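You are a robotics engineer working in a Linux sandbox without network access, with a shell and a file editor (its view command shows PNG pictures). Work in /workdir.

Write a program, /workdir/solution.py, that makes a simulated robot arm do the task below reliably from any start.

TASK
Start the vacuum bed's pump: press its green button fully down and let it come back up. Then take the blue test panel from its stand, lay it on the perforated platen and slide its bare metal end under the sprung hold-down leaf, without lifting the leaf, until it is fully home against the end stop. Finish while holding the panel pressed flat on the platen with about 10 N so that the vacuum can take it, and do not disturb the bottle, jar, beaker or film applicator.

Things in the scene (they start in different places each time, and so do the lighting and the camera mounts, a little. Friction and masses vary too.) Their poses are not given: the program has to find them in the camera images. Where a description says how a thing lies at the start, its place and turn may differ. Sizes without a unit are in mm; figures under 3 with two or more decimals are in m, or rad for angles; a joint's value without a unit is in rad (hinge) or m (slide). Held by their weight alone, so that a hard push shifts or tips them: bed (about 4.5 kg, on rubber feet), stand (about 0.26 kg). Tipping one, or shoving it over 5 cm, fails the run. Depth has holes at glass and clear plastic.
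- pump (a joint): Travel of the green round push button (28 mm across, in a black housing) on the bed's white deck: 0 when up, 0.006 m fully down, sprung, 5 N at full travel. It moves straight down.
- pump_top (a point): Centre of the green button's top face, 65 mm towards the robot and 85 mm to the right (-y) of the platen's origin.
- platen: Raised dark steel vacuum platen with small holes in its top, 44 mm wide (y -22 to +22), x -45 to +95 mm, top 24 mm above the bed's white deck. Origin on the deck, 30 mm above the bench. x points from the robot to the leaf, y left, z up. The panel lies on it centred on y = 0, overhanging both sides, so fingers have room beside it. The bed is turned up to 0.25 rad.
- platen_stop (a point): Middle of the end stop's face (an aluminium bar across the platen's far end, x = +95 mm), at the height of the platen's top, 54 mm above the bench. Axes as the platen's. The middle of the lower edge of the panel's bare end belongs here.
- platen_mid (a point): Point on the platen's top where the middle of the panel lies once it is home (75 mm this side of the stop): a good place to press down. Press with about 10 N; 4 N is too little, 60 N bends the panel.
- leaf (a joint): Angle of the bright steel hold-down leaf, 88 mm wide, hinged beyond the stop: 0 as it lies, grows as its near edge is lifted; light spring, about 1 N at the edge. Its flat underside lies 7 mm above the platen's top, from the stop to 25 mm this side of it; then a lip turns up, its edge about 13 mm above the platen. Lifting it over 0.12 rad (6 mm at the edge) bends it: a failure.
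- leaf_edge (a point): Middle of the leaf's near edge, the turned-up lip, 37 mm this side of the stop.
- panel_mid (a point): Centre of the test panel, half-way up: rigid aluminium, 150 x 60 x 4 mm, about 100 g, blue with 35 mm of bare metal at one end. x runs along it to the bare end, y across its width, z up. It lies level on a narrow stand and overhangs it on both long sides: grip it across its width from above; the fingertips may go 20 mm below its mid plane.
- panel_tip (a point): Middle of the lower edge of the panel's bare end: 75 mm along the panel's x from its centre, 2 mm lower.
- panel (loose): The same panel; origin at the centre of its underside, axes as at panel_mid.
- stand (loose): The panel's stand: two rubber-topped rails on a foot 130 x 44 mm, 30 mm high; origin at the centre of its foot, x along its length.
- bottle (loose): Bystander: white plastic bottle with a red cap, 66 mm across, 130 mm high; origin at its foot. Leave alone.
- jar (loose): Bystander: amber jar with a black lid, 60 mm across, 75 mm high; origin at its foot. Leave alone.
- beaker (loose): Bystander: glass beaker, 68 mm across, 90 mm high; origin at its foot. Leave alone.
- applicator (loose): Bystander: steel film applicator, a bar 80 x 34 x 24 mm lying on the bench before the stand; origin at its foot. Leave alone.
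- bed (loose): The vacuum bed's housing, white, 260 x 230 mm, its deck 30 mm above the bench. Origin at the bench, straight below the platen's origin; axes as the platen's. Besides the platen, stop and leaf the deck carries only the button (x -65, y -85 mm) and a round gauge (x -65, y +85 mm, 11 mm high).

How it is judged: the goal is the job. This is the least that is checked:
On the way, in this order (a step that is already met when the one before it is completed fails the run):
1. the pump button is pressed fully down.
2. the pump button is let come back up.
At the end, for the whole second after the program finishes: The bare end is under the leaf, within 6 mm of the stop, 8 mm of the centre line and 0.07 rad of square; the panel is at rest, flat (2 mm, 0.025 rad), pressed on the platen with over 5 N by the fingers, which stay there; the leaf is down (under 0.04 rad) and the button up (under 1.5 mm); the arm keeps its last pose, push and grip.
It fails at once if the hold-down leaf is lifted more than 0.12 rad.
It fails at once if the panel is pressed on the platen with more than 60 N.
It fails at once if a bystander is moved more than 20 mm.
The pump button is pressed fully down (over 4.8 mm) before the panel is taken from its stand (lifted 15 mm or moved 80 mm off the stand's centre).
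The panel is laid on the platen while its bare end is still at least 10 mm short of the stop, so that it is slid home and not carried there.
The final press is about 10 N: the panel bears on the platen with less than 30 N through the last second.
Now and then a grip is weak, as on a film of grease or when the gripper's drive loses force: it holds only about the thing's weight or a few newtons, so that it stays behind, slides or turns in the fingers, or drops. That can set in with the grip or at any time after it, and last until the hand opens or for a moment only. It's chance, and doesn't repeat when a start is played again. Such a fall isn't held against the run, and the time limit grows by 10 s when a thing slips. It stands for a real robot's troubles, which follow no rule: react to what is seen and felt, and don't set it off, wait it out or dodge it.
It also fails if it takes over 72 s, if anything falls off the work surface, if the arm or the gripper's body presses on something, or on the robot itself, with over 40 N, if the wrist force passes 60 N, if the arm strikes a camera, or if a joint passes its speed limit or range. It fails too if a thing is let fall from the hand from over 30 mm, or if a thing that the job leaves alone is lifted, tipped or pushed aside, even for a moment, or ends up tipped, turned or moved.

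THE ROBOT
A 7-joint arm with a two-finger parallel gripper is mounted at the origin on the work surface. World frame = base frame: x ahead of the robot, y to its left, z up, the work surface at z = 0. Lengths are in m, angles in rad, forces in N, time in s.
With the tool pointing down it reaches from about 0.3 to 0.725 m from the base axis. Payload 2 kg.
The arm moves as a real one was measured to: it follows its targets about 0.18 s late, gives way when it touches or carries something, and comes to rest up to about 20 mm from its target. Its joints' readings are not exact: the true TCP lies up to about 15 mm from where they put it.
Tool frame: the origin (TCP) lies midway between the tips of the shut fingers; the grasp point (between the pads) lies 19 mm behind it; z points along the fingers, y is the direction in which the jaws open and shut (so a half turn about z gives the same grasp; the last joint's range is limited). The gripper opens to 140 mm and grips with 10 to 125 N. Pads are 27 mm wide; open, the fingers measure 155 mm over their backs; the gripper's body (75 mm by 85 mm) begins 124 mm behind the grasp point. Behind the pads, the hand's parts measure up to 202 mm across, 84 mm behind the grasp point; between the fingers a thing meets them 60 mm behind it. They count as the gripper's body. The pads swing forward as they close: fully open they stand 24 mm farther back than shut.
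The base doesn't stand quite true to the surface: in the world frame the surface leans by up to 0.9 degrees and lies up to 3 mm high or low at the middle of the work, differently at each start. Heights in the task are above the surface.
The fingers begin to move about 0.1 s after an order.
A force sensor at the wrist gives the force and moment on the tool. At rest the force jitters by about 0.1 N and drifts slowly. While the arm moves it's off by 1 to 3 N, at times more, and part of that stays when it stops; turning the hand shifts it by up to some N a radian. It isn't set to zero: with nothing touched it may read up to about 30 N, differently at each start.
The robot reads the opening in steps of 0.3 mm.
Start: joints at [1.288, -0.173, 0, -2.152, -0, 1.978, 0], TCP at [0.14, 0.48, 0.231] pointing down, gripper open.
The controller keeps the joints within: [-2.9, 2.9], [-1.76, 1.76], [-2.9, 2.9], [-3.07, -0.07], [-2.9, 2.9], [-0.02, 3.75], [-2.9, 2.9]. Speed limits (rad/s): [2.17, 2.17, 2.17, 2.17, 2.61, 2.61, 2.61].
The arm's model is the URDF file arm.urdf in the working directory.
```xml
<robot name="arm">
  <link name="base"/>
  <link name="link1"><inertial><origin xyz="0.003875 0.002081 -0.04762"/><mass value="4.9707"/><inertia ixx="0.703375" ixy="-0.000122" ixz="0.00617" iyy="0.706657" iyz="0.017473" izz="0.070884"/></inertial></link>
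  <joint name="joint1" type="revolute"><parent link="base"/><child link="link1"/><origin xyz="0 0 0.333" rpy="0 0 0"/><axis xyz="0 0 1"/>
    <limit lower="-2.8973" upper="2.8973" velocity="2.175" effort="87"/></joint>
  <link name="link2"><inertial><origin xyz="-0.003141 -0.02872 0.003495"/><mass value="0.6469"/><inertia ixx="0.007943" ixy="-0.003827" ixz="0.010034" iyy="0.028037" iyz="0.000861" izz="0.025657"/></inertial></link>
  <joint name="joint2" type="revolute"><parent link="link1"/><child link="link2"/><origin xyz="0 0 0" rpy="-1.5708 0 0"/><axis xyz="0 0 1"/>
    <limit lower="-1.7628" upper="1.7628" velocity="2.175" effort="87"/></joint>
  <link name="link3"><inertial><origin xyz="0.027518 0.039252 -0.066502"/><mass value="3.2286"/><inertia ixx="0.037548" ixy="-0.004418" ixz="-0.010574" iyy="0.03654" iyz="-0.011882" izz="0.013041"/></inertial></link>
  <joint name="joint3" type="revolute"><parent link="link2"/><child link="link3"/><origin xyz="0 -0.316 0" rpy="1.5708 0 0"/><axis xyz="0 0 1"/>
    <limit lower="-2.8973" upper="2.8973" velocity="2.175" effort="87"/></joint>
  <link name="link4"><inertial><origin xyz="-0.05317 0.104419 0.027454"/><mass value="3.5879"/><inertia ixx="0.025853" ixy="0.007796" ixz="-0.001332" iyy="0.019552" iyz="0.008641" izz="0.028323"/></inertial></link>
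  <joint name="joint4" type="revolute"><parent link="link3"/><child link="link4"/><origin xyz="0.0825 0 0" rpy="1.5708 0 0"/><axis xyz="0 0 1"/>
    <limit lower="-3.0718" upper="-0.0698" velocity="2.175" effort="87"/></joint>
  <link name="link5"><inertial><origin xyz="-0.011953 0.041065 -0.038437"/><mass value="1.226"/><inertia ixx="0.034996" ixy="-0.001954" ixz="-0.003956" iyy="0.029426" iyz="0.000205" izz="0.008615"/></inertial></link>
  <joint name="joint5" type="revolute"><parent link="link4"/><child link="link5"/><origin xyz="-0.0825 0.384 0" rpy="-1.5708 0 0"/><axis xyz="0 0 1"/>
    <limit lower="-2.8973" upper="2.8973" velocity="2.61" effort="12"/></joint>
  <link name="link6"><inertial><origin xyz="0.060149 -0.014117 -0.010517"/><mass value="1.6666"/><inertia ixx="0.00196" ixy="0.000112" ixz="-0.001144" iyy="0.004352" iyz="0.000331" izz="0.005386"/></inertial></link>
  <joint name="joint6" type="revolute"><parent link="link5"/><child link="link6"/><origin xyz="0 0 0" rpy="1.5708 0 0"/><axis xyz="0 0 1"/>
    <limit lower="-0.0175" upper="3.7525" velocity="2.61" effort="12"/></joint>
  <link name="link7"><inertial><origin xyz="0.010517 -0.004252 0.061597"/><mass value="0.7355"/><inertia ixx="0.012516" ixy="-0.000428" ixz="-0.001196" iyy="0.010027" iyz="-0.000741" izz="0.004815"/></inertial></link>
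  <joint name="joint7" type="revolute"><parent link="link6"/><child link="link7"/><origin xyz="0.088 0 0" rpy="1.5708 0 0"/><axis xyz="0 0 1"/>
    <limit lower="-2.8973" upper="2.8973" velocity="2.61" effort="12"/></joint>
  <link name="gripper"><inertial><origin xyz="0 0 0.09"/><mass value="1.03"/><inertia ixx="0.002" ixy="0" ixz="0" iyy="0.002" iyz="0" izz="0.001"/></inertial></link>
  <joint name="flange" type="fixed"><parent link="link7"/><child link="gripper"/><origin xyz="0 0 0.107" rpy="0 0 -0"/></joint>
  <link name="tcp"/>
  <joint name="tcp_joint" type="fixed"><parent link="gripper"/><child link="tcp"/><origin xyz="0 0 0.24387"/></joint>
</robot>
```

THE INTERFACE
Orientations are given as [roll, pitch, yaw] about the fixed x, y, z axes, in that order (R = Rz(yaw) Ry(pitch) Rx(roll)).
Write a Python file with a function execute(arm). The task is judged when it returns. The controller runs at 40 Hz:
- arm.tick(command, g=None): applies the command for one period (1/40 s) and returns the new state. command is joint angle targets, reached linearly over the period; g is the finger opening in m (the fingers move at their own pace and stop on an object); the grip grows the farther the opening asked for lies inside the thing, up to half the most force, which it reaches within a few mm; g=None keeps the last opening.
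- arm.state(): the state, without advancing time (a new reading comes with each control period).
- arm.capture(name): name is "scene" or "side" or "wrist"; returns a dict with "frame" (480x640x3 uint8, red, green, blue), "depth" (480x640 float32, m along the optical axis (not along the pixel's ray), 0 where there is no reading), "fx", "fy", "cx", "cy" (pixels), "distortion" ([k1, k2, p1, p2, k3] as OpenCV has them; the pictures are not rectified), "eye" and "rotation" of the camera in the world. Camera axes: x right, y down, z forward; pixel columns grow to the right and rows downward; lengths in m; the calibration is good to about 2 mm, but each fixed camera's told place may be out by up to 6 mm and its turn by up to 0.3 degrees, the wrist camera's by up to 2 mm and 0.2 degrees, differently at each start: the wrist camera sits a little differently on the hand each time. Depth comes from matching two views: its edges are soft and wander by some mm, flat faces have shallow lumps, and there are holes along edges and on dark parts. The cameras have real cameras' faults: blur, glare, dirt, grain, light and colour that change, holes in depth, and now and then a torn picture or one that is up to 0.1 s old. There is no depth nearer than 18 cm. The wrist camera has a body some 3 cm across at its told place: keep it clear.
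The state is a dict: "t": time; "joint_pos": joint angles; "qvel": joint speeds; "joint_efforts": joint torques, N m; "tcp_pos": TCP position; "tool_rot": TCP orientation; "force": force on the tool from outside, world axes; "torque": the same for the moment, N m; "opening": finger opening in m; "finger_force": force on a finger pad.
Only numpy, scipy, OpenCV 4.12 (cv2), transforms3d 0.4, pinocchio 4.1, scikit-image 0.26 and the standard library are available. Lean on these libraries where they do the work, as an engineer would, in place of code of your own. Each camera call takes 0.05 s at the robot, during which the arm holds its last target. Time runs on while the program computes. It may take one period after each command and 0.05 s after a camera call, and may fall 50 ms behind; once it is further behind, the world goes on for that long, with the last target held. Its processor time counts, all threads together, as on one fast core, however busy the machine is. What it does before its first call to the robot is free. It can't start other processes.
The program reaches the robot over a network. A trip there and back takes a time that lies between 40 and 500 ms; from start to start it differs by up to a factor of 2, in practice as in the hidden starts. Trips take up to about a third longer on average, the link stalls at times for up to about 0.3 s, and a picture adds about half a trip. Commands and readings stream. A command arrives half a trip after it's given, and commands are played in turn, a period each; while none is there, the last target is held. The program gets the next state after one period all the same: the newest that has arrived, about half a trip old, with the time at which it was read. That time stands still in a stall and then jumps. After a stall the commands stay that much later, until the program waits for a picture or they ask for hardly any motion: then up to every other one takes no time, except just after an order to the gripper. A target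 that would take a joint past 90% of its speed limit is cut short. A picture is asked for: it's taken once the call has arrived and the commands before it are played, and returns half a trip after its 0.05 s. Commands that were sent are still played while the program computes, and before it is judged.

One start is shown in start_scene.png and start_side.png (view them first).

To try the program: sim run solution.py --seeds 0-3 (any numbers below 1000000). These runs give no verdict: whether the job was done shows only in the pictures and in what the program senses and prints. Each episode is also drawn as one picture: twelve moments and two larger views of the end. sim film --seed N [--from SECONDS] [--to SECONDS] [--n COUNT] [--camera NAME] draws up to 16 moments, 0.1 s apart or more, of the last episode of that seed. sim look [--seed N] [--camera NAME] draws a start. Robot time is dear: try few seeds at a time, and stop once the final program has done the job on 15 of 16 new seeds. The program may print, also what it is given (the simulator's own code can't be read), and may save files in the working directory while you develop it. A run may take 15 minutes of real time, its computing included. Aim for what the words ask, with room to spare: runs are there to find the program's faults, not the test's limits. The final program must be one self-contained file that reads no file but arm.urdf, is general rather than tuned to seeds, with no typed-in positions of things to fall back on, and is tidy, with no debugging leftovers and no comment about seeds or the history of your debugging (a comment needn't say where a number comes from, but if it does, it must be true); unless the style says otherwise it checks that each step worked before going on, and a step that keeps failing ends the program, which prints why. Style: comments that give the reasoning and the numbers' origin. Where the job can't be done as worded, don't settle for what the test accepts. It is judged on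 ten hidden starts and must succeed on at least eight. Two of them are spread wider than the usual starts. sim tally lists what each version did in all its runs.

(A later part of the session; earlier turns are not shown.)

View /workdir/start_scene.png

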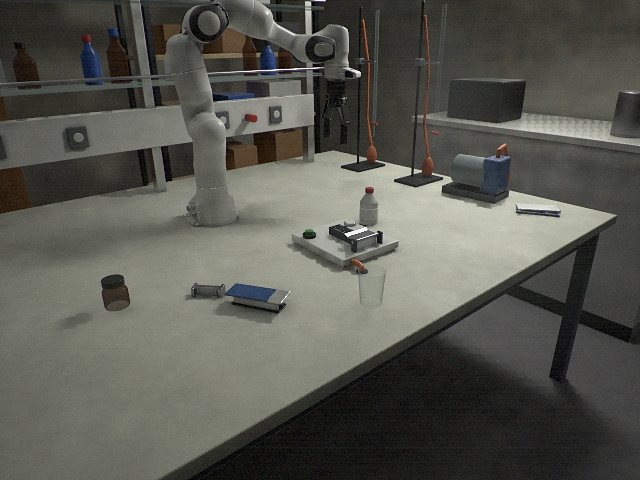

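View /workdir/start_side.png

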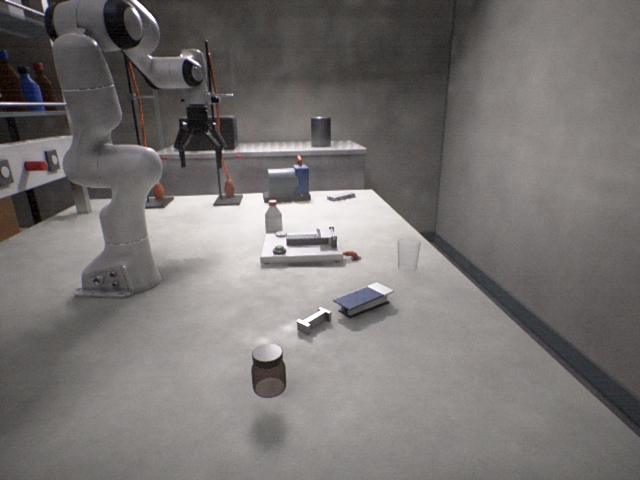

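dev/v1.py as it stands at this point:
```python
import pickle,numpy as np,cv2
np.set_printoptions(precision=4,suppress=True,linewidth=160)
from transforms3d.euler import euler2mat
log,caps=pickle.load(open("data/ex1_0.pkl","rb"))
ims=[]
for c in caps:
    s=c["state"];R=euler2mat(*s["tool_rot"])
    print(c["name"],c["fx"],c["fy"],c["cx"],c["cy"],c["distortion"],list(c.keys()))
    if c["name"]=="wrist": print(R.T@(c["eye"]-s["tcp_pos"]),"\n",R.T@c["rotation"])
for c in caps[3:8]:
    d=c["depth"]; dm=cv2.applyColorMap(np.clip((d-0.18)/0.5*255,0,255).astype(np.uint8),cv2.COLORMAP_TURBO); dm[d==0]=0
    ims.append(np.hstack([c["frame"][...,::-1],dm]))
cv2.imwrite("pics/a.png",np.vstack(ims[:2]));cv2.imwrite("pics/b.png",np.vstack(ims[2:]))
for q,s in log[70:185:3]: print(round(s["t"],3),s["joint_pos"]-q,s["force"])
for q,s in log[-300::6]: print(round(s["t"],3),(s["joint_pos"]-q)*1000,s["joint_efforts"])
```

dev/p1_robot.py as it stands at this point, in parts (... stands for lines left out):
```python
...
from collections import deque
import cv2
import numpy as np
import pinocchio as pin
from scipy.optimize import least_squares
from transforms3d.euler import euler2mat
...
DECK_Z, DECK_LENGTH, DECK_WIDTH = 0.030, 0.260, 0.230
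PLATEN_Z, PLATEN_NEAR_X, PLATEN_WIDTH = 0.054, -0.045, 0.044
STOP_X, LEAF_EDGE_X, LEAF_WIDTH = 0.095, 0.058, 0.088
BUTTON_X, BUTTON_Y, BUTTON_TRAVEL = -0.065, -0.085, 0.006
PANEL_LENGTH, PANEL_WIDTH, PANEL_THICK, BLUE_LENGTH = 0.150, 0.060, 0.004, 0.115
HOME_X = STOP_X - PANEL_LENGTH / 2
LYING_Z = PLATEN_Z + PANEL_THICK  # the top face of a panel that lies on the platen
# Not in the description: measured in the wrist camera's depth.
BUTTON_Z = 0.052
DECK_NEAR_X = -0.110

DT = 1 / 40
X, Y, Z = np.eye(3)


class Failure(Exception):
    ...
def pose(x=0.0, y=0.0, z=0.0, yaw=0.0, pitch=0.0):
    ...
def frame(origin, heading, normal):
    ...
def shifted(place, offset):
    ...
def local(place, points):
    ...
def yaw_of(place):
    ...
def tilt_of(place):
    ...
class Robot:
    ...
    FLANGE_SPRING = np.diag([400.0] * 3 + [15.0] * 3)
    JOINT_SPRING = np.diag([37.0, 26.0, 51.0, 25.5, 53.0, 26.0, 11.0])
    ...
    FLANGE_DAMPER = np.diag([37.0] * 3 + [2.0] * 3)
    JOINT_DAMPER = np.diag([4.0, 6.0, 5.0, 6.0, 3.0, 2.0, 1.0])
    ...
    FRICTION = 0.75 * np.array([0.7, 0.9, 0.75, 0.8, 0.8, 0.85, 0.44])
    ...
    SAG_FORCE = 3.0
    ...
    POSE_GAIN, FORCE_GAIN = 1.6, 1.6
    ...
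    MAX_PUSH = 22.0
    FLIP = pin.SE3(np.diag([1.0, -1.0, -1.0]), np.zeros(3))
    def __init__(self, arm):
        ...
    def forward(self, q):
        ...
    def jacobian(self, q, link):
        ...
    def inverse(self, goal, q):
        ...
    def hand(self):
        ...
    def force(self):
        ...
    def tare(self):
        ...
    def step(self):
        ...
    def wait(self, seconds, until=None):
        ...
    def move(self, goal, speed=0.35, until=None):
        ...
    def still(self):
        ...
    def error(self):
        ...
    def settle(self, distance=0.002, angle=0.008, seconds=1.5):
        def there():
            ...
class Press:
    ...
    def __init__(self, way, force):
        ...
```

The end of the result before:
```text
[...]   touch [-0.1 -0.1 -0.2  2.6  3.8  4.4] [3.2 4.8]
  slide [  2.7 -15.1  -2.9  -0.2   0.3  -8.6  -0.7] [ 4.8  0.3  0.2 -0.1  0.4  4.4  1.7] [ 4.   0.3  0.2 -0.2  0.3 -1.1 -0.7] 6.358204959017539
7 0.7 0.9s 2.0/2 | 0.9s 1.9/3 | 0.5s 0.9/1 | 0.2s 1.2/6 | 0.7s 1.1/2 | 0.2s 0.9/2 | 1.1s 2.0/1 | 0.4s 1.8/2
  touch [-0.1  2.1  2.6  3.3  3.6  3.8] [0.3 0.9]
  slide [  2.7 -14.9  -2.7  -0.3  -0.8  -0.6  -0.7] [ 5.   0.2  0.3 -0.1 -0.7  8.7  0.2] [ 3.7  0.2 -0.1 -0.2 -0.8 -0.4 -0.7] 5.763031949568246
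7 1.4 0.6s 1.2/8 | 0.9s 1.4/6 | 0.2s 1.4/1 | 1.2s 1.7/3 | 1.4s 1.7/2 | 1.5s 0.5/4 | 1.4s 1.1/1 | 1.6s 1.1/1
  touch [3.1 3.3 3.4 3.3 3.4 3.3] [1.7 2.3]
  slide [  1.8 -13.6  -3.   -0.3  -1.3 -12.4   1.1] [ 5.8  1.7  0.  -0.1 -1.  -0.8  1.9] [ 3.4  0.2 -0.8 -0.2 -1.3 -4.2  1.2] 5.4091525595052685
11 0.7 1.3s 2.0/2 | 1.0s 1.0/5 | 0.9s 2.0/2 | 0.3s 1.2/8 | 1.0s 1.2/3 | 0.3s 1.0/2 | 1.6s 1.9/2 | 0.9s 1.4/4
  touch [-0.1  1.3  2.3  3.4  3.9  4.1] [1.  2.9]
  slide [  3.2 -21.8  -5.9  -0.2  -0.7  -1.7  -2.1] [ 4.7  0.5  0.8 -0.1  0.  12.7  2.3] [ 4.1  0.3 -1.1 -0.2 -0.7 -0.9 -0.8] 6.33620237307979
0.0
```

```bash
cd /workdir; cat > dev/p2_vision.py <<'E'


# ----------------------------------------------------------------------------------------- seeing

def ray_grid(shot):
    """Each pixel's undistorted ray, scaled to a depth of 1."""
    rows, columns = shot["depth"].shape
    pixels = np.dstack(np.meshgrid(np.arange(columns), np.arange(rows))).astype(np.float32)
    matrix = np.array([[shot["fx"], 0, shot["cx"]], [0, shot["fy"], shot["cy"]], [0, 0, 1]])
    rays = cv2.undistortPoints(pixels.reshape(-1, 1, 2), matrix, np.asarray(shot["distortion"], float))
    return np.dstack([rays.reshape(rows, columns, 2), np.ones((rows, columns), np.float32)])


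def square(size):
    return np.ones((size, size), np.uint8)


def blobs(mask, least):
    """Masks of the connected parts that have at least so many pixels, largest first."""
    _, labels, stats, _ = cv2.connectedComponentsWithStats(mask.astype(np.uint8))
    areas = stats[1:, cv2.CC_STAT_AREA]
    return [labels == i + 1 for i in np.argsort(-areas)[:4] if areas[i] >= least]


def fit_plane(points, tolerance):
    """A point and the upward normal of the plane that most points lie in (RANSAC, then SVD)."""
    a, b, c = points[np.random.default_rng(0).integers(len(points), size=(3, 60))]
    normals = np.cross(b - a, c - a)
    lengths = np.linalg.norm(normals, axis=1)
    normals, a = normals[lengths > 0] / lengths[lengths > 0, None], a[lengths > 0]
    best = np.argmax((np.abs(points @ normals.T - (a * normals).sum(1)) < tolerance).sum(0))
    origin, normal = a[best], normals[best]
    for _ in range(3):
        near = points[np.abs((points - origin) @ normal) < tolerance]
        origin = near.mean(0)
        normal = np.linalg.svd(near - origin, full_matrices=False)[2][2]
    return origin.astype(float), normal.astype(float) * np.sign(normal[2])


class View:
    """One picture as world points, heights above the bench, and masks of green and blue."""

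    def __init__(self, shot, rays):
        self.eye = np.asarray(shot["eye"], np.float32)
        self.rays = rays @ euler2mat(*shot["rotation"]).T.astype(np.float32)
        self.points = self.eye + self.rays * shot["depth"][..., None]
        self.valid = shot["depth"] > 0
        # Only what the arm can work on counts: the bench also carries blue and green clutter.
        x, y, z = np.moveaxis(self.points, 2, 0)
        self.near = self.valid & (x > 0.15) & (np.hypot(x, y) < 0.85) & (z > -0.04)

        low = self.points[::6, ::6][(self.near & (z < 0.06))[::6, ::6]]
        if len(low) < 200:
            raise Failure("the bench is not in the picture")
        # The largest plane may be the deck. It is parallel to the bench, which is the lowest level.
        _, self.up = fit_plane(low, 0.003)
        levels = low @ self.up
        self.level = np.median(levels[levels < np.percentile(levels, 10) + 0.008])
        self.height = np.where(self.valid, self.points @ self.up.astype(np.float32) - self.level, np.nan)

        # The light's colour changes; the bench is grey, so it serves as the white reference.
        grey = np.median(shot["frame"][::6, ::6][np.abs(self.height[::6, ::6]) < 0.004], axis=0) + 1.0
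        balanced = cv2.blur(shot["frame"], (3, 3)) * (grey.mean() / grey).astype(np.float32)
        red, green, blue = np.moveaxis(balanced, 2, 0)
        # The 20 keeps grain in dark parts from passing for colour.
        self.blue = ((blue - red) / (blue + red + 20) > 0.15) & (blue > green)
        other = np.maximum(red, blue)
        self.green = (green - other) / (green + other + 20) > 0.10

    def on_bench(self, point):
        return point - self.up * (point @ self.up - self.level)

    def height_of(self, point):
        return point @ self.up - self.level

    def patch(self, place, xs, ys):
        """The z, in the axes of `place`, of all points seen within a rectangle of its x and y."""
        x, y, z = local(place, self.points[::2, ::2][self.valid[::2, ::2]]).T
        return z[(x > xs[0]) & (x < xs[1]) & (y > ys[0]) & (y < ys[1])]


def spot_bed(view):
    """Rough centre of the bed: the deck-sized window of the bench that is most filled at its height."""
    cell = 0.01
    points = view.points[view.near & (view.height > DECK_Z - 0.01) & (view.height < 0.08)]
    filled = np.histogram2d(points[:, 0], points[:, 1], [90, 180], [[0, 0.9], [-0.9, 0.9]])[0] > 0
    share = cv2.blur(filled.astype(np.float32), (round(DECK_WIDTH / cell),) * 2)
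    if share.max() < 0.35:
        raise Failure("the bed is not to be seen")
    x, y = (np.argwhere(share > 0.9 * share.max()).mean(0) + 0.5) * cell - [0, 0.9]
    return view.on_bench(np.array([x, y, 0.0]))


def spot_panel(view):
    """Rough centre of the panel's blue part."""
    found = blobs(view.blue & view.near & (view.height < 0.10), 40)
    if not found:
        raise Failure("the panel is not to be seen")
    return np.median(view.points[found[0]], axis=0).astype(float)


def find_button(view):
    """Centre of the button's top face."""
    found = blobs(view.green & view.near & (view.height > DECK_Z) & (view.height < 0.07), 100)
    if not found:
        raise Failure("the green button is not to be seen")
    heights = view.height[found[0]]
    # The lower points are on its side, which the camera sees from one way only.
    return view.points[found[0]][heights > np.percentile(heights, 60) - 0.003].mean(0).astype(float)


def find_bed(view, guess=None):
    """The bed's pose, from the edges at which its deck drops to the bench.

    The near edge and the sides stay in sight even with the panel in the hand, when the button and
    the platen are hidden. Without a guess the fit starts from the button.
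    """
    deck = (view.near & (np.abs(view.height - DECK_Z) < 0.005)).astype(np.uint8)
    deck = cv2.morphologyEx(cv2.morphologyEx(deck, cv2.MORPH_CLOSE, square(3)), cv2.MORPH_OPEN, square(7))
    drop = cv2.dilate((view.height < DECK_Z - 0.009).astype(np.uint8), square(9))
    edge = view.points[(deck > cv2.erode(deck, square(3))) & (drop > 0) & view.valid][::2]

    if guess is None:
        button = view.on_bench(find_button(view))
        guesses = [frame(button, X, view.up) * pose(yaw=yaw) * pose(-BUTTON_X, -BUTTON_Y)
                   for yaw in np.arange(-0.8, 0.81, 0.04)]
    else:
        guesses = [frame(view.on_bench(guess.translation), guess.rotation[:, 0], view.up)]

    def outside(bed, points):
        """How far each point lies outside the deck's near edge and outside its sides."""
        x, y, _ = local(bed, points).T
        return DECK_NEAR_X - x, np.abs(y) - DECK_WIDTH / 2

    def misfit(bed, points):
        return np.maximum(*outside(bed, points))

    bed = max(guesses, key=lambda bed: (np.abs(misfit(bed, edge)) < 0.005).sum())
    # The far edge is left out: the leaf's hinge and the hose break it up.
    edge = edge[local(bed, edge)[:, 0] < DECK_NEAR_X + DECK_LENGTH - 0.03]
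    for gate in (0.020, 0.005):
        edge = edge[np.abs(misfit(bed, edge)) < gate]
        near, side = outside(bed, edge)
        if min((near > side).sum(), (near < side).sum()) < 25:
            raise Failure("too little of the bed's edge is to be seen")
        fit = least_squares(lambda p: misfit(bed * pose(p[0], p[1], yaw=p[2]), edge), np.zeros(3),
                            loss="soft_l1", f_scale=0.001, x_scale=[1, 1, 10])
        bed = bed * pose(fit.x[0], fit.x[1], yaw=fit.x[2])
    if np.median(np.abs(fit.fun)) > 0.0015:
        raise Failure("the bed's edges do not fit its shape")
    return bed


def find_panel(view, heading=None):
    """Pose of the centre of the panel's top face, wherever it lies and also in the hand.

    Depth gives the plane and colour the outline, which is much sharper than depth's. `heading` is
    roughly the way the bare end points, if that is known.
    """
    blue = cv2.morphologyEx(view.blue.astype(np.uint8), cv2.MORPH_OPEN, square(3)) > 0
    for blob in blobs(blue, 1500):
        inner = (cv2.erode(blob.astype(np.uint8), square(9)) > 0) & view.near
        if inner.sum() < 500:
            continue
        origin, normal = fit_plane(view.points[inner][::4], 0.002)
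        # Pads and leaf mirror the blue; they lie off the plane.
        off_plane = view.valid & (np.abs((view.points - origin) @ normal) > 0.005)
        face = cv2.morphologyEx((blob & view.valid).astype(np.uint8), cv2.MORPH_CLOSE, square(7)) > off_plane
        rays = view.rays[cv2.morphologyEx(face.astype(np.uint8), cv2.MORPH_OPEN, square(5)) > 0]
        if len(rays) < 1000:
            continue
        plane = frame(origin, X, normal)
        points = view.eye + rays * (((origin - view.eye) @ normal) / (rays @ normal))[:, None]
        centre, size, degrees = cv2.minAreaRect(local(plane, points)[:, :2].astype(np.float32))
        length, width = max(size), min(size)
        if abs(width - PANEL_WIDTH) > 0.006 or not -0.012 < length - BLUE_LENGTH < 0.006:
            continue
        middle = plane * pose(*centre, yaw=np.radians(degrees + 90 * (size[0] < size[1])))
        ways = [middle, middle * pose(yaw=np.pi)]
        if heading is None:  # the bare end is where the plane goes on beyond the blue
            scores = [(np.abs(view.patch(way, (0.065, 0.088), (-0.025, 0.025))) < 0.003).sum() for way in ways]
        else:
            scores = [way.rotation[:, 0] @ heading for way in ways]
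        # Measured from the blue end, since the leaf may hide where the blue meets the metal.
        return ways[int(np.argmax(scores))] * pose((PANEL_LENGTH - length) / 2)
    raise Failure("no blue face of the panel's size is to be seen")
E
cat dev/p1_robot.py dev/p2_vision.py > dev/lib.py
cat > dev/t2.py <<'E'
import sys,pickle,time;sys.path.insert(0,"dev")
from lib import *
np.set_printoptions(precision=4,suppress=True,linewidth=160)
log,caps=pickle.load(open("data/ex1_0.pkl","rb"))
bed=None
for c in caps:
    t=time.process_time();r=ray_grid(c);t1=time.process_time();v=View(c,r);t2=time.process_time();print(c["name"],"%.3f %.3f"%(t1-t,t2-t1),v.up,v.level)
    for f in ([spot_bed,spot_panel] if c["name"]!="wrist" else [find_bed,find_panel]):
        try:
            t=time.process_time();o=f(v);t=time.process_time()-t
            print("   ",f.__name__,"%.3f"%t,o if isinstance(o,np.ndarray) else (o.translation,yaw_of(o),o.rotation[:,2],v.height_of(o.translation)))
            if f is find_bed:
                print("     button",local(o,find_button(v)));p=local(o,v.points[abs(v.height-.054)<.003]);p=p[(abs(p[:,1])<.04)&(p[:,0]<.04)]
                if len(p):print("     platen",np.percentile(p,[.5,50,99.5],axis=0).T.ravel())
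                p=local(o,v.points[abs(v.height-.041)<.002]);p=p[(abs(p[:,1]-.085)<.03)&(abs(p[:,0]+.065)<.03)]
                if len(p):print("     gauge",p.mean(0))
        except Failure as e: print("   ",f.__name__,e)
E
python3 dev/t2.py
```

```text
scene 0.122 0.102 [ 0.0049 -0.012   0.9999] 0.013881662584909638
    spot_bed 0.004 [0.5692 0.1149 0.0125]
    spot_panel 0.015 [ 0.5502 -0.2042  0.0425]
side 0.071 0.073 [ 0.0042 -0.011   0.9999] 0.004594155413385925
    spot_bed 0.004 [0.5648 0.1018 0.0033]
    spot_panel 0.013 [ 0.5754 -0.2148  0.034 ]
wrist 0.056 0.052 [-0.0236 -0.0262  0.9994] -0.003290759134852439
    find_bed the green button is not to be seen
    find_panel no blue face of the panel's size is to be seen
wrist 0.117 0.111 [-0.0267  0.0018  0.9996] -0.0020417835463389135
    find_bed 0.271 (array([0.5677, 0.1108, 0.0129]), np.float64(-0.2626407991815066), array([-0.0267,  0.0018,  0.9996]), np.float64(1.667337785199452e-09))
     button [-0.0508 -0.0817  0.0521]
     platen [-0.0307  0.0031  0.0397 -0.0193  0.0018  0.0237  0.0512  0.0543  0.0565]
     gauge [-0.0525  0.0865  0.0408]
    find_panel 0.104 (array([ 0.5775, -0.2121,  0.0476]), np.float64(0.09643700092112656), array([-0.027 , -0.0014,  0.9996]), np.float64(0.03388186744098656))
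wrist 0.097 0.127 [-0.0175  0.0162  0.9997] -0.0029990399676407264
    find_bed 0.141 (array([0.5665, 0.1021, 0.0052]), np.float64(-0.2601857668227409), array([-0.0175,  0.0162,  0.9997]), np.float64(2.362926668567078e-10))
     button [-0.0528 -0.0858  0.0517]
     platen [-0.0319  0.0006  0.0388 -0.023  -0.0007  0.0212  0.0512  0.0543  0.0567]
     gauge [-0.0527  0.0833  0.0407]
    find_panel 0.113 (array([ 0.5755, -0.2225,  0.0446]), np.float64(0.11146617398268863), array([-0.0223,  0.0271,  0.9994]), np.float64(0.03395330464139764))
wrist 0.148 0.121 [-0.0141  0.0192  0.9997] -0.00497555590505705
    find_bed the green button is not to be seen
    find_panel 0.139 (array([ 0.5719, -0.219 ,  0.0412]), np.float64(0.11584888120740987), array([-0.0129,  0.0141,  0.9998]), np.float64(0.03388788250461302))
wrist 0.192 0.141 [-0.0257  0.004   0.9997] -0.002752819400120954
    find_bed 0.160 (array([0.5652, 0.1164, 0.0113]), np.float64(-0.252758511861967), array([-0.0257,  0.004 ,  0.9997]), np.float64(1.7387410088109956e-09))
     button [-0.0527 -0.0861  0.0523]
     platen [-0.0319  0.0026  0.0395 -0.0236 -0.0025  0.0199  0.0513  0.0542  0.0562]
     gauge [-0.0522  0.0819  0.0407]
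    find_panel no blue face of the panel's size is to be seen
wrist 0.147 0.088 [-0.0257  0.0039  0.9997] -0.0027402537332548334
    find_bed 0.124 (array([0.5652, 0.1163, 0.0113]), np.float64(-0.2515598354404577), array([-0.0257,  0.0039,  0.9997]), np.float64(1.9942684569701496e-09))
     button [-0.0527 -0.0859  0.0519]
     platen [-0.0563 -0.0265 -0.0115 -0.0362  0.0141  0.0366  0.0511  0.054   0.0569]
     gauge [-0.0522  0.0823  0.0407]
    find_panel no blue face of the panel's size is to be seen
scene 0.175 0.031 [ 0.006  -0.012   0.9999] 0.014667920926001277
    spot_bed 0.002 [0.5694 0.1157 0.0127]
    spot_panel 0.011 [ 0.5483 -0.2064  0.043 ]
side 0.058 0.037 [ 0.0047 -0.0101  0.9999] 0.004458456994731019
    spot_bed 0.003 [0.5757 0.1008 0.0028]
    spot_panel 0.010 [ 0.5773 -0.2121  0.0335]
```

```bash
cd /workdir; sed -i 's/^DECK_NEAR_X = -0.110/DECK_NEAR_X = -0.122/' dev/p1_robot.py; cat dev/p1_robot.py dev/p2_vision.py > dev/lib.py
cat > dev/t3.py <<'E'
import sys,pickle,time;sys.path.insert(0,"dev")
from lib import *
def ortho(c,bed,z):
    xs=np.arange(-.15,.16,.0005);ys=np.arange(-.14,.14,.0005)
    P=np.stack([*np.meshgrid(xs,ys,indexing="ij"),np.full((len(xs),len(ys)),z)],-1)@bed.rotation.T+bed.translation
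    pc=(P-c["eye"])@euler2mat(*c["rotation"]);K=np.array([[c["fx"],0,c["cx"]],[0,c["fy"],c["cy"]],[0,0,1]])
    uv=cv2.projectPoints(pc.reshape(-1,3),np.zeros(3),np.zeros(3),K,np.array(c["distortion"]))[0].reshape(len(xs),len(ys),2).astype(np.float32)
    return uv,cv2.remap(c["frame"][...,::-1],uv,None,cv2.INTER_LINEAR)
def px(x,y): return int(round((y+.14)*2000)),int(round((x+.15)*2000))
if __name__=="__main__":
  log,caps=pickle.load(open("data/ex1_0.pkl","rb"));o=[]
  for c in [caps[3],caps[6]]:
    v=View(c,ray_grid(c));b=find_bed(v);uv,im=ortho(c,b,.03)
    h=cv2.remap(np.nan_to_num(v.height).astype(np.float32),uv,None,cv2.INTER_NEAREST);dm=cv2.applyColorMap(np.clip(h/.06*255,0,255).astype(np.uint8),cv2.COLORMAP_TURBO)
    for i in (im,dm): cv2.rectangle(i,px(-.122,-.115),px(.138,.115),(0,0,255),1)
    o.append(np.hstack([im,dm]))
  cv2.imwrite("pics/a.png",np.vstack(o))
E
python3 dev/t3.py
```

View /workdir/pics/a.png

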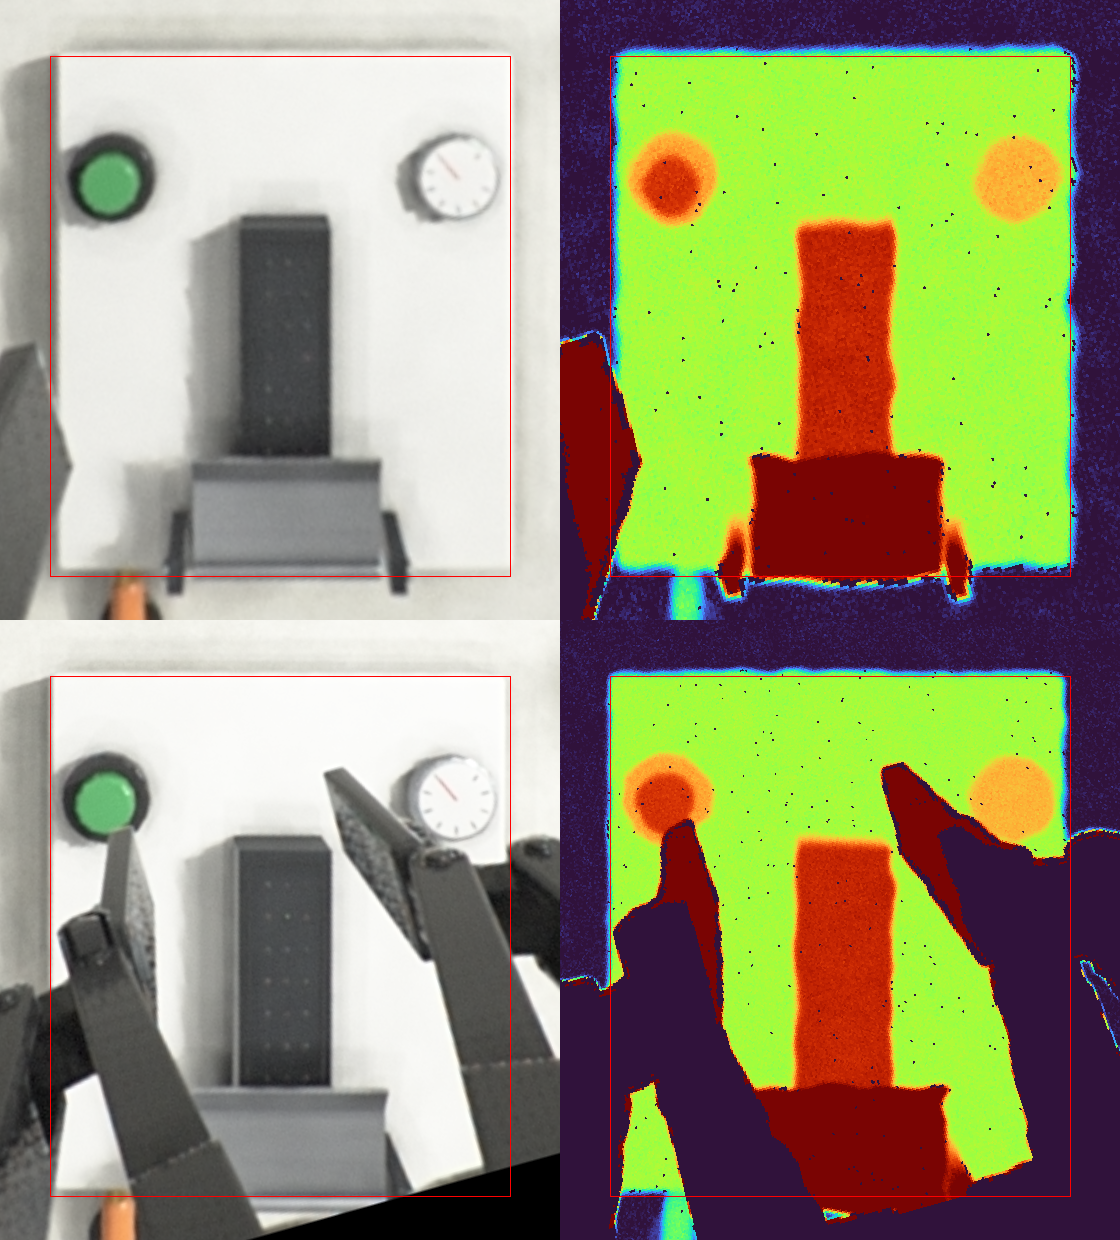

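```bash
cd /workdir; python3 - <<'E'
s=open("dev/p2_vision.py").read()
s=s.replace('''    def misfit(bed, points):
        return np.maximum(*outside(bed, points))
''','''    def misfit(bed, points, inset=EDGE_INSET):
        return np.maximum(*outside(bed, points)) + inset

    def residuals(p):
        # The last term holds the inset near its usual size when only one side is in sight.
        return np.r_[misfit(bed * pose(p[0], p[1], yaw=p[2]), edge, p[3]), 3 * (p[3] - EDGE_INSET)]
''')
s=s.replace('''least_squares(lambda p: misfit(bed * pose(p[0], p[1], yaw=p[2]), edge), np.zeros(3),
                            loss="soft_l1", f_scale=0.001, x_scale=[1, 1, 10])''','''least_squares(residuals, [0, 0, 0, EDGE_INSET], loss="soft_l1", f_scale=0.001,
                            x_scale=[1, 1, 10, 1])''').replace("(0.020, 0.005)","(0.020, 0.006)")
open("dev/p2_vision.py","w").write(s)
s=open("dev/p1_robot.py").read()
s=s.replace("DECK_NEAR_X = -0.122","DECK_NEAR_X = -0.125\nEDGE_INSET = 0.002  # soft depth edges make the deck look this much smaller all round")
open("dev/p1_robot.py","w").write(s)
E
cat dev/p1_robot.py dev/p2_vision.py > dev/lib.py; OMP_NUM_THREADS=1 OPENBLAS_NUM_THREADS=1 python3 dev/t2.py | grep -v spot
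cat > dev/p3_task.py <<'E'


# ---------------------------------------------------------------------------------------- the job

# Fingertip height for crossing the bench; the tallest bystander is the 130 mm bottle.
TRAVEL_Z = 0.17
# Jaws for coming down on the panel: 17 mm spare on each side, and narrower than the open hand.
OPEN = 0.095
# The tips stop this far under the panel's top: well inside the 20 mm allowed, and 12 mm clear of
# the deck when the panel lies on the platen.
GRIP_DEPTH = 0.014
# The panel is laid with its tip 10 mm short of the leaf's lip. Its centre is then 18 mm in from
# the platen's near end, so it would stay there even if let go.
LAY_X = LEAF_EDGE_X - 0.010 - PANEL_LENGTH / 2
# The panel is held a trifle nose-down: then its tip is what touches, and cannot be too high.
NOSE_DOWN = 0.008


def tips_back(opening):
    """How far behind the TCP the fingertips stand: an arc through the stated 0 and 24 mm."""
    return 0.024 * (opening / 0.140) ** 2.4


def on_platen(lying):
    """Whether a panel, given in the bed's axes, lies flat on the platen, roughly along it."""
    x, y, z = lying.translation
    return (abs(z - LYING_Z) < 0.004 and tilt_of(lying) < 0.06 and abs(yaw_of(lying)) < 0.5
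            and x > PLATEN_NEAR_X - 0.005 and abs(y) < PLATEN_WIDTH / 2 + 0.003)


def tip_of(lying):
    """The middle of the bare end's lower edge."""
    return lying.act(np.array([PANEL_LENGTH / 2, 0.0, -PANEL_THICK]))


def is_home(lying):
    """About half the tolerances asked for, so that the measuring error fits in the other half."""
    x, y, _ = tip_of(lying)
    return on_platen(lying) and abs(x - STOP_X) < 0.0035 and abs(y) < 0.0045 and abs(yaw_of(lying)) < 0.04


class Job:
    def __init__(self, arm):
        self.arm, self.robot = arm, Robot(arm)
        self.rays = {}
        self.bed = self.panel = self.heading = self.view = None
        self.held = None  # the panel's pose in the hand's axes

    def say(self, text):
        print(f"{self.robot.state['t']:5.1f} s  {text}")

    def see(self, find, cameras=("wrist",) * 3):
        """find(view) on a fresh picture. Pictures may be torn or stale, so a bad one is retaken."""
        for camera in cameras:
            shot = self.arm.capture(camera)
            if camera not in self.rays:
                self.rays[camera] = ray_grid(shot)
            try:
                self.view = View(shot, self.rays[camera])
                return find(self.view)
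            except Failure as failure:
                reason = failure
                self.robot.wait(0.1)
        raise Failure(f"{reason} ({cameras[-1]} camera)")

    def see_both(self):
        """The panel in the bed's axes. Both come from one picture, so the arm's errors drop out."""
        self.bed, self.panel = self.see(lambda v: (find_bed(v, self.bed), find_panel(v, self.heading)))
        self.heading = self.panel.rotation[:, 0]
        return self.bed.actInv(self.panel)

    def pause(self):
        """Come to rest for a picture; it need not be exactly at the target."""
        self.robot.wait(0.3)
        self.robot.wait(1.0, self.robot.still)

    def jaws(self, opening):
        robot = self.robot
        robot.opening = opening
        if not robot.wait(2.0, lambda: abs(robot.state["opening"] - opening) < 0.002):
            raise Failure(f"the fingers do not reach an opening of {opening:.3f} m")

    def rise(self, height):
        """Straight up until the TCP is at least so high."""
        lack = height - self.robot.target.translation[2]
        if lack > 0.002:
            self.robot.move(shifted(self.robot.target, lack * Z))

    def look_from_above(self, point, yaw, height=TRAVEL_Z + 0.02):
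        self.robot.opening = 0.14
        self.rise(TRAVEL_Z - 0.02)
        # Things beyond the arm's comfortable reach are still in the picture from nearer in.
        radius = np.hypot(*point[:2])
        x, y = point[:2] * np.clip(radius, 0.34, 0.66) / radius
        self.robot.move(pose(x, y, height, yaw), speed=0.4)
        self.pause()

    def touch(self, way, force, seconds=3.0):
        """Start pressing and wait until most of the force is felt."""
        press = Press(way, force)
        self.robot.presses.append(press)
        if not self.robot.wait(seconds, lambda: press.felt > 0.7 * force and self.robot.still()):
            raise Failure(f"only {press.felt:.1f} N felt where {force:.0f} N was expected")
        return press

    def ease_off(self):
        """End all pressing gradually, and take the place the hand has got to as the target."""
        robot = self.robot
        for press in robot.presses:
            press.force = None
        for share in np.linspace(0.9, 0.0, 10):
            for press in robot.presses:
                press.asked *= share
            robot.step()
        robot.presses = []

    def press_with_tips(self, spot, force):
        """Bring the shut fingertips down on a spot and press there; returns once the force is steady."""
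        robot = self.robot
        robot.move(spot * pose(z=0.006))
        robot.settle()
        robot.wait(0.1)
        robot.tare()
        robot.move(spot, speed=0.02)
        press = self.touch(-spot.rotation[:, 2], force, seconds=4.0)
        felt = deque(maxlen=16)

        def steady():
            felt.append(press.felt)
            return len(felt) == felt.maxlen and np.abs(np.array(felt) - force).max() < 0.12 * force
        if not robot.wait(3.0, steady):
            raise Failure(f"the press does not settle at {force:.0f} N")
        return press

    def start_pump(self):
        robot = self.robot
        button = pose(BUTTON_X, BUTTON_Y, BUTTON_Z)
        for _ in range(3):
            robot.opening = 0.0
            # Straight over the button first: the bottle may stand close beside the bed.
            robot.move(self.bed * button * pose(z=0.035))
            self.jaws(0.0)
            self.pause()
            self.bed = self.see(lambda view: find_bed(view, self.bed))
            try:
                # Over twice the 5 N of full travel: felt with the tips at rest, that is the bottom.
                press = self.press_with_tips(self.bed * button, 12.0)
                x, y, z = (self.bed * button).actInv(robot.hand).translation
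                self.say(f"button: {press.felt:.1f} N at {-1e3 * z:.1f} mm down, {1e3 * np.hypot(x, y):.1f} mm off centre")
                # The housing is 10 mm down and starts 14 mm out.
                down = np.hypot(x, y) < 0.008 and abs(z + BUTTON_TRAVEL) < 0.005
            except Failure as failure:
                self.say(failure)
                down = False
            self.ease_off()
            robot.move(self.bed * button * pose(z=0.03))
            if down:
                break
        else:
            raise Failure("the pump button could not be pressed down")
        robot.opening = 0.14
        robot.move(self.bed * button * pose(x=0.02, z=TRAVEL_Z - 0.02 - BUTTON_Z))
        self.pause()
        top = self.see(lambda view: view.height_of(find_button(view)))
        if top < BUTTON_Z - BUTTON_TRAVEL / 2:
            raise Failure("the pump button has not come back up")
        self.say(f"pump started, button up again at {1e3 * top:.1f} mm")

    def locate_panel(self, spot):
        """Look for the panel at a spot, and failing that wherever the fixed cameras see it."""
        for attempt in range(3):
            yaw = 0.0 if self.heading is None else np.arctan2(self.heading[1], self.heading[0])
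            self.look_from_above(spot, np.clip(yaw, -1.2, 1.2), TRAVEL_Z + 0.05 * attempt)
            try:
                self.panel = self.see(lambda view: find_panel(view, self.heading), ("wrist",) * 2)
                self.heading = self.panel.rotation[:, 0]
                return
            except Failure as failure:
                self.say(failure)
                try:
                    spot = self.see(spot_panel, ("wrist", "scene", "side"))
                except Failure:
                    spot = spot - 0.08 * X  # the hand itself may be hiding it
        raise Failure("the panel cannot be found")

    def plan_grip(self):
        """Where along the panel to grip, and how far down the fingertips have room there.

        The middle is best, as the weight then cannot turn it in the fingers. A fallen panel may
        have something under one side, so other places are tried too, but hardly towards the bare
        end, where the fingers would meet the leaf.
        """
        options = []
        for x in (0.0, -0.01, 0.01, -0.02, -0.03, -0.04):
            sides = [self.view.patch(self.panel, (x - 0.018, x + 0.018), ys)
                     for ys in ((0.036, 0.056), (-0.056, -0.036))]
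            # Points far above the panel are the fingers themselves.
            floors = [np.percentile(z[z < 0.035], 90) for z in sides if (z < 0.035).sum() > 10]
            depth = min([GRIP_DEPTH] + [-floor for floor in floors])
            options.append((min(depth, 0.008) - 0.05 * abs(x), x, depth))
        _, x, depth = max(options)
        if depth < 0.001:
            raise Failure("the panel lies where the fingers have no room beside it")
        return x, depth

    def gripping(self):
        state = self.robot.state
        return abs(state["opening"] - PANEL_WIDTH) < 0.005 and state["finger_force"] > 15.0

    def dropped(self):
        return self.robot.state["opening"] < PANEL_WIDTH - 0.006

    def grip(self):
        """Close on the panel, which was last seen at self.panel."""
        robot = self.robot
        if tilt_of(self.panel) > 0.7:
            raise Failure("the panel stands too steeply to be gripped")
        if np.linalg.norm(robot.target.translation - self.panel.translation) > 0.07:
            # A second look from close by, still wide open so that the fingers hide nothing.
            robot.opening = 0.12
            robot.move(self.panel * pose(z=0.035))
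            self.pause()
            self.panel = self.see(lambda view: find_panel(view, self.heading))
        # A panel that lies level is better aligned by the bench, a far larger plane than its own.
        if self.panel.rotation[:, 2] @ self.view.up > np.cos(0.04):
            self.panel = frame(self.panel.translation, self.panel.rotation[:, 0], self.view.up)
        x, depth = self.plan_grip()
        cramped = depth < GRIP_DEPTH
        opening = 0.078 if cramped else OPEN
        robot.opening = opening
        grasp = self.panel * pose(x, 0.0, -depth - tips_back(opening if cramped else PANEL_WIDTH))
        if cramped or robot.target.actInv(grasp).translation[:2].__abs__().max() > 0.008:
            robot.move(grasp * pose(z=depth + 0.008))
            robot.settle(0.003, 0.015)
            robot.tare()
        robot.move(grasp, speed=0.08)
        if cramped:  # every millimetre counts: feel for what the panel lies on
            self.touch(-grasp.rotation[:, 2], 3.0)
        else:
            robot.settle()
        robot.opening = PANEL_WIDTH - 0.015
        if robot.wait(1.5, self.gripping):
            robot.wait(0.15)
        if cramped:
            self.ease_off()
        if not self.gripping():
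            raise Failure(f"no firm grip: {robot.state['finger_force']:.0f} N at {1e3 * robot.state['opening']:.0f} mm")
        self.held = robot.hand.actInv(self.panel)
        self.say(f"gripped with {robot.state['finger_force']:.0f} N")

    def check_held(self):
        """Update self.held from self.panel, just seen; returns how far its tip had slipped."""
        seen = self.robot.hand.actInv(self.panel)
        slip = np.linalg.norm(tip_of(seen) - tip_of(self.held))
        # Depth shows the panel's own tilt only to about 0.02 rad, so a smaller change is noise.
        if seen.rotation[:, 2] @ self.held.rotation[:, 2] > np.cos(0.035):
            seen = frame(seen.translation, seen.rotation[:, 0], self.held.rotation[:, 2])
        self.held = seen
        return slip

    def hand_for(self, x, above=0.0):
        """The hand pose that puts the held panel's centre on the platen's centre line at x."""
        return self.bed * pose(x, 0.0, LYING_Z + above, pitch=NOSE_DOWN) * self.held.inverse()

    def carry(self):
        """Lift the gripped panel and hold it just above the platen."""
        robot = self.robot
        picked = robot.target
        robot.move(picked * pose(z=0.012), until=self.dropped)
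        self.pause()
        if not self.dropped():
            self.panel = self.see(lambda view: find_panel(view, self.heading))
        if not self.gripping() or self.check_held() > 0.006:
            robot.move(picked, until=self.dropped)  # a weak grip is renewed only by opening the hand
            self.pause()
            raise Failure("the panel did not come up with the hand")

        over = self.hand_for(LAY_X, above=0.022)
        height = self.clear_height(picked.translation, over.translation)
        way = [shifted(place, (height - place.translation[2]) * Z) for place in (picked, over)]
        for goal in way + [over]:
            if robot.move(goal, speed=0.25, until=self.dropped):
                raise Failure("the panel has dropped")
        self.heading = self.bed.rotation[:, 0]

    def clear_height(self, start, end):
        """The lowest safe TCP height between two points: a short fall keeps a dropped panel near.

        105 mm clears the jar, and the beaker, which depth cannot see. Anything taller that the
        survey saw within 0.12 m of the way (half the panel plus a margin) calls for full height.
        """
        way = (end - start)[:2]
        along = np.clip((self.tall - start[:2]) @ way / max(way @ way, 1e-6), 0.0, 1.0)
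        distances = np.linalg.norm(self.tall - start[:2] - np.outer(along, way), axis=1)
        return TRAVEL_Z if (distances < 0.12).sum() > 10 else self.view.on_bench(start)[2] + 0.105

    def lay(self):
        """Put the held panel down on the platen, short of the leaf."""
        robot = self.robot
        self.pause()
        if self.dropped():
            raise Failure("the panel has dropped")
        self.see_both()
        slip = self.check_held()
        self.say(f"over the platen; the panel has moved {1e3 * slip:.1f} mm in the hand")
        robot.move(self.hand_for(LAY_X, above=0.004), speed=0.05)
        robot.settle()
        robot.tare()
        robot.move(self.hand_for(LAY_X), speed=0.02)
        self.touch(-self.bed.rotation[:, 2], 3.0)

    def slide(self):
        """Slide the held panel, lightly pressed on the platen, until it meets the stop."""
        robot = self.robot
        # The last look before the leaf. The tip may ride 2 mm high; the leaf would give it 3.
        lying = self.see_both()
        self.check_held()
        tip = tip_of(self.bed.actInv(robot.hand * self.held))
        self.say(f"laid, tip at {(1e3 * (tip - [STOP_X, 0, PLATEN_Z])).round(1)} mm from the stop")
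        if not (self.gripping() and on_platen(lying) and tip[2] < PLATEN_Z + 0.0025):
            raise Failure("the panel is not held flat on the platen")
        if lying.translation[0] > HOME_X - 0.012:  # in the corner it could not be straightened
            robot.move(shifted(robot.target, -0.012 * self.bed.rotation[:, 0]), speed=0.03)
            robot.move(self.hand_for(HOME_X - 0.012), speed=0.03)
        robot.move(self.hand_for(HOME_X - 0.003), speed=0.04)
        robot.settle(0.003, 0.012, seconds=0.6)

        # 6 N is well above sliding friction and far from shifting the 4.5 kg bed. If the fingers
        # get past where home should be, they are sliding on the panel, towards the leaf.
        push = Press(self.bed.rotation[:, 0], 6.0)
        robot.presses.append(push)

        def beyond():
            return self.bed.actInv(robot.hand * self.held).translation[0] - HOME_X
        robot.wait(3.0, lambda: beyond() > 0.007 or (push.felt > 5.0 and robot.still()))
        self.say(f"pushed with {push.felt:.1f} N, {1e3 * beyond():+.1f} mm from where home was seen")

    def let_go(self):
        robot = self.robot
        self.ease_off()
        robot.opening = OPEN
        robot.wait(1.0, lambda: robot.state["opening"] > PANEL_WIDTH + 0.015)
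        robot.move(shifted(robot.target, (GRIP_DEPTH + 0.016) * Z))
        self.held = None

    def bring_home(self):
        """One try at getting the panel from wherever it lies to the stop, and letting go of it."""
        robot = self.robot
        lying = self.bed.actInv(self.panel)
        x, y, z = tip_of(lying)
        under_leaf = LEAF_EDGE_X - 0.005 < x < STOP_X + 0.01 and abs(y) < LEAF_WIDTH / 2 and z < PLATEN_Z + 0.008
        try:
            self.grip()
            if on_platen(lying):
                robot.tare()
                self.touch(-self.bed.rotation[:, 2], 3.0)
            else:
                if under_leaf:  # lifting it here would lift the leaf
                    robot.move(shifted(robot.target, (LEAF_EDGE_X - 0.02 - x) * self.bed.rotation[:, 0]), 0.04)
                self.carry()
                self.lay()
            self.slide()
        except Failure as failure:
            self.say(failure)
        self.let_go()

    def relocate(self):
        """Find the panel after letting go; returns whether it is home."""
        self.pause()
        try:
            lying = self.see_both()
        except Failure:
            self.locate_panel(self.robot.target.translation)
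            return False
        gap, side, _ = 1e3 * (tip_of(lying) - [STOP_X, 0, 0])
        self.say(f"tip {-gap:.1f} mm from the stop, {side:+.1f} mm sideways, turned {yaw_of(lying):+.3f} rad")
        return is_home(lying)

    def press_flat(self):
        """Press with the fingertips on top: unlike a grip, that leaves the panel free to lie flat."""
        robot = self.robot
        spot = self.bed * pose(HOME_X, 0.0, LYING_Z)
        robot.opening = 0.0
        robot.move(spot * pose(z=0.012))
        self.jaws(0.0)
        press = self.press_with_tips(spot, 10.0)
        press.force = None
        robot.wait(0.3)
        self.say(f"pressing with {press.felt:.1f} N")

    def run(self):
        fixed = ("scene", "side") * 2
        bed_spot, panel_spot = self.see(lambda view: (spot_bed(view), spot_panel(view)), fixed)
        self.tall = self.view.points[self.view.near & (self.view.height > 0.095) & (self.view.height < 0.15)][:, :2]
        self.look_from_above(bed_spot - 0.03 * X, 0.0)
        self.bed = self.see(find_bed)
        self.start_pump()

        self.locate_panel(panel_spot)
        for _ in range(5):
            self.bring_home()
            if self.relocate():
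                break
        else:
            raise Failure("the panel could not be brought home")
        self.press_flat()


def execute(arm):
    cv2.setNumThreads(1)  # all threads' time is charged, and these pictures are small
    job = Job(arm)
    try:
        job.run()
    except Failure as failure:
        job.say(f"giving up: {failure}")
E
cat > dev/harness.py <<'E'


# ---- development harness
import pickle, time, os, traceback
class _Rec:
    def __init__(s,arm): s.arm=arm;s.log=[];s.caps=[];s.job=None;s.hook=None
    def state(s): return s.arm.state()
    def tick(s,c,g=None):
        if s.hook: g=s.hook(s,g)
        st=s.arm.tick(c,g);r=s.job.robot
        s.log.append(dict(st,cmd=np.array(c),g=g,qref=r.q.copy(),integ=r.integral.copy(),zero=r.zero,presses=[(p.way,p.asked,p.felt) for p in r.presses]));return st
    def capture(s,n):
        c=s.arm.capture(n);s.caps.append(dict(c,name=n,state=s.arm.state(),i=len(s.log),bed=None if s.job.bed is None else s.job.bed.homogeneous,heading=s.job.heading));return c
HOOK=None
def execute(arm):
    cv2.setNumThreads(1)
    r=_Rec(arm);job=Job(r);r.job=job;r.hook=HOOK;t=time.process_time()
    tag="%d"%(time.time()*10%1e6)
    try: job.run()
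    except Failure as f: job.say(f"giving up: {f}")
    except Exception: print(traceback.format_exc())
    print("log",tag,"cpu %.1f"%(time.process_time()-t))
    pickle.dump((r.log,r.caps),open("data/r%s.pkl"%tag,"wb"))
E
cat > dev/mk.sh <<'E'
cd /workdir; cat dev/p1_robot.py dev/p2_vision.py dev/p3_task.py > solution.py; cp solution.py dev/lib.py; cat solution.py dev/harness.py > dev/run.py
E
sh dev/mk.sh; time sim run dev/run.py --seeds 0
```

```text
scene 0.103 0.093 [ 0.0049 -0.012   0.9999] 0.013881662584909638
side 0.064 0.066 [ 0.0042 -0.011   0.9999] 0.004594155413385925
wrist 0.054 0.034 [-0.0236 -0.0262  0.9994] -0.003290759134852439
    find_bed the green button is not to be seen
    find_panel no blue face of the panel's size is to be seen
wrist 0.058 0.036 [-0.0267  0.0018  0.9996] -0.0020417835463389135
    find_bed 0.051 (array([0.5799, 0.1094, 0.0132]), np.float64(-0.2596721019568031), array([-0.0267,  0.0018,  0.9996]), np.float64(1.6673377869341754e-09))
     button [-0.0632 -0.0833  0.0521]
     platen [-0.0428 -0.0031  0.0394 -0.0211 -0.      0.022   0.0512  0.0543  0.0565]
     gauge [-0.0636  0.0848  0.0408]
    find_panel 0.058 (array([ 0.5775, -0.2121,  0.0476]), np.float64(0.09643700092112656), array([-0.027 , -0.0014,  0.9996]), np.float64(0.03388186744098656))
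wrist 0.052 0.040 [-0.0175  0.0162  0.9997] -0.0029990399676407264
    find_bed 0.038 (array([0.5788, 0.0975, 0.0055]), np.float64(-0.2619482200577591), array([-0.0175,  0.0162,  0.9997]), np.float64(2.362926668567078e-10))
     button [-0.0658 -0.0846  0.0517]
     platen [-0.0449 -0.0124  0.0279 -0.0216  0.0007  0.0228  0.0512  0.0543  0.0567]
     gauge [-0.0657  0.0846  0.0407]
    find_panel 0.035 (array([ 0.5755, -0.2225,  0.0446]), np.float64(0.11146617398268863), array([-0.0223,  0.0271,  0.9994]), np.float64(0.03395330464139764))
wrist 0.051 0.038 [-0.0141  0.0192  0.9997] -0.00497555590505705
    find_bed the green button is not to be seen
    find_panel 0.044 (array([ 0.5719, -0.219 ,  0.0412]), np.float64(0.11584888120740987), array([-0.0129,  0.0141,  0.9998]), np.float64(0.03388788250461302))
wrist 0.054 0.038 [-0.0257  0.004   0.9997] -0.002752819400120954
    find_bed 0.040 (array([0.577 , 0.1115, 0.0116]), np.float64(-0.25463055700630244), array([-0.0257,  0.004 ,  0.9997]), np.float64(1.7387410088109956e-09))
     button [-0.0652 -0.0844  0.0523]
     platen [-0.0444 -0.0042  0.0396 -0.0216 -0.0006  0.0216  0.0513  0.0542  0.0561]
     gauge [-0.0642  0.0837  0.0406]
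    find_panel no blue face of the panel's size is to be seen
wrist 0.053 0.039 [-0.0257  0.0039  0.9997] -0.0027402537332548334
    find_bed 0.040 (array([0.577 , 0.1114, 0.0116]), np.float64(-0.2536625962226677), array([-0.0257,  0.0039,  0.9997]), np.float64(1.9942684604395966e-09))
     button [-0.0651 -0.0842  0.0519]
     platen [-0.0689 -0.0384  0.0385 -0.0381  0.0152  0.0262  0.0511  0.054   0.0569]
     gauge [-0.0644  0.0841  0.0407]
    find_panel no blue face of the panel's size is to be seen
scene 0.053 0.034 [ 0.006  -0.012   0.9999] 0.014667920926001277
side 0.053 0.037 [ 0.0047 -0.0101  0.9999] 0.004458456994731019
seed 0: ran (30.05 s)
  peaks (forces smoothed over 0.04 s; joint_speed as a share of its limit): {'wrist_N': 11.89, 'joint_speed': 0.64}
  printed:
      7.4 s  button: 11.6 N at 8.0 mm down, 0.7 mm off centre
      8.8 s  pump started, button up again at 52.0 mm
     14.1 s  gripped with 64 N
     17.4 s  over the platen; the panel has moved 0.4 mm in the hand
     19.9 s  laid, tip at [-46.    0.9   0.1] mm from the stop
     22.9 s  pushed with 5.1 N, +1.5 mm from where home was seen
     24.3 s  tip 2.4 mm from the stop, -0.0 mm sideways, turned -0.003 rad
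     28.4 s  pressing with 11.3 N
    log 171318 cpu 4.2
seed 0 drawn, picture: /workdir/pics/film_2_0.png
1 run

real	1m48.371s
user	0m0.076s
sys	0m0.027s
```

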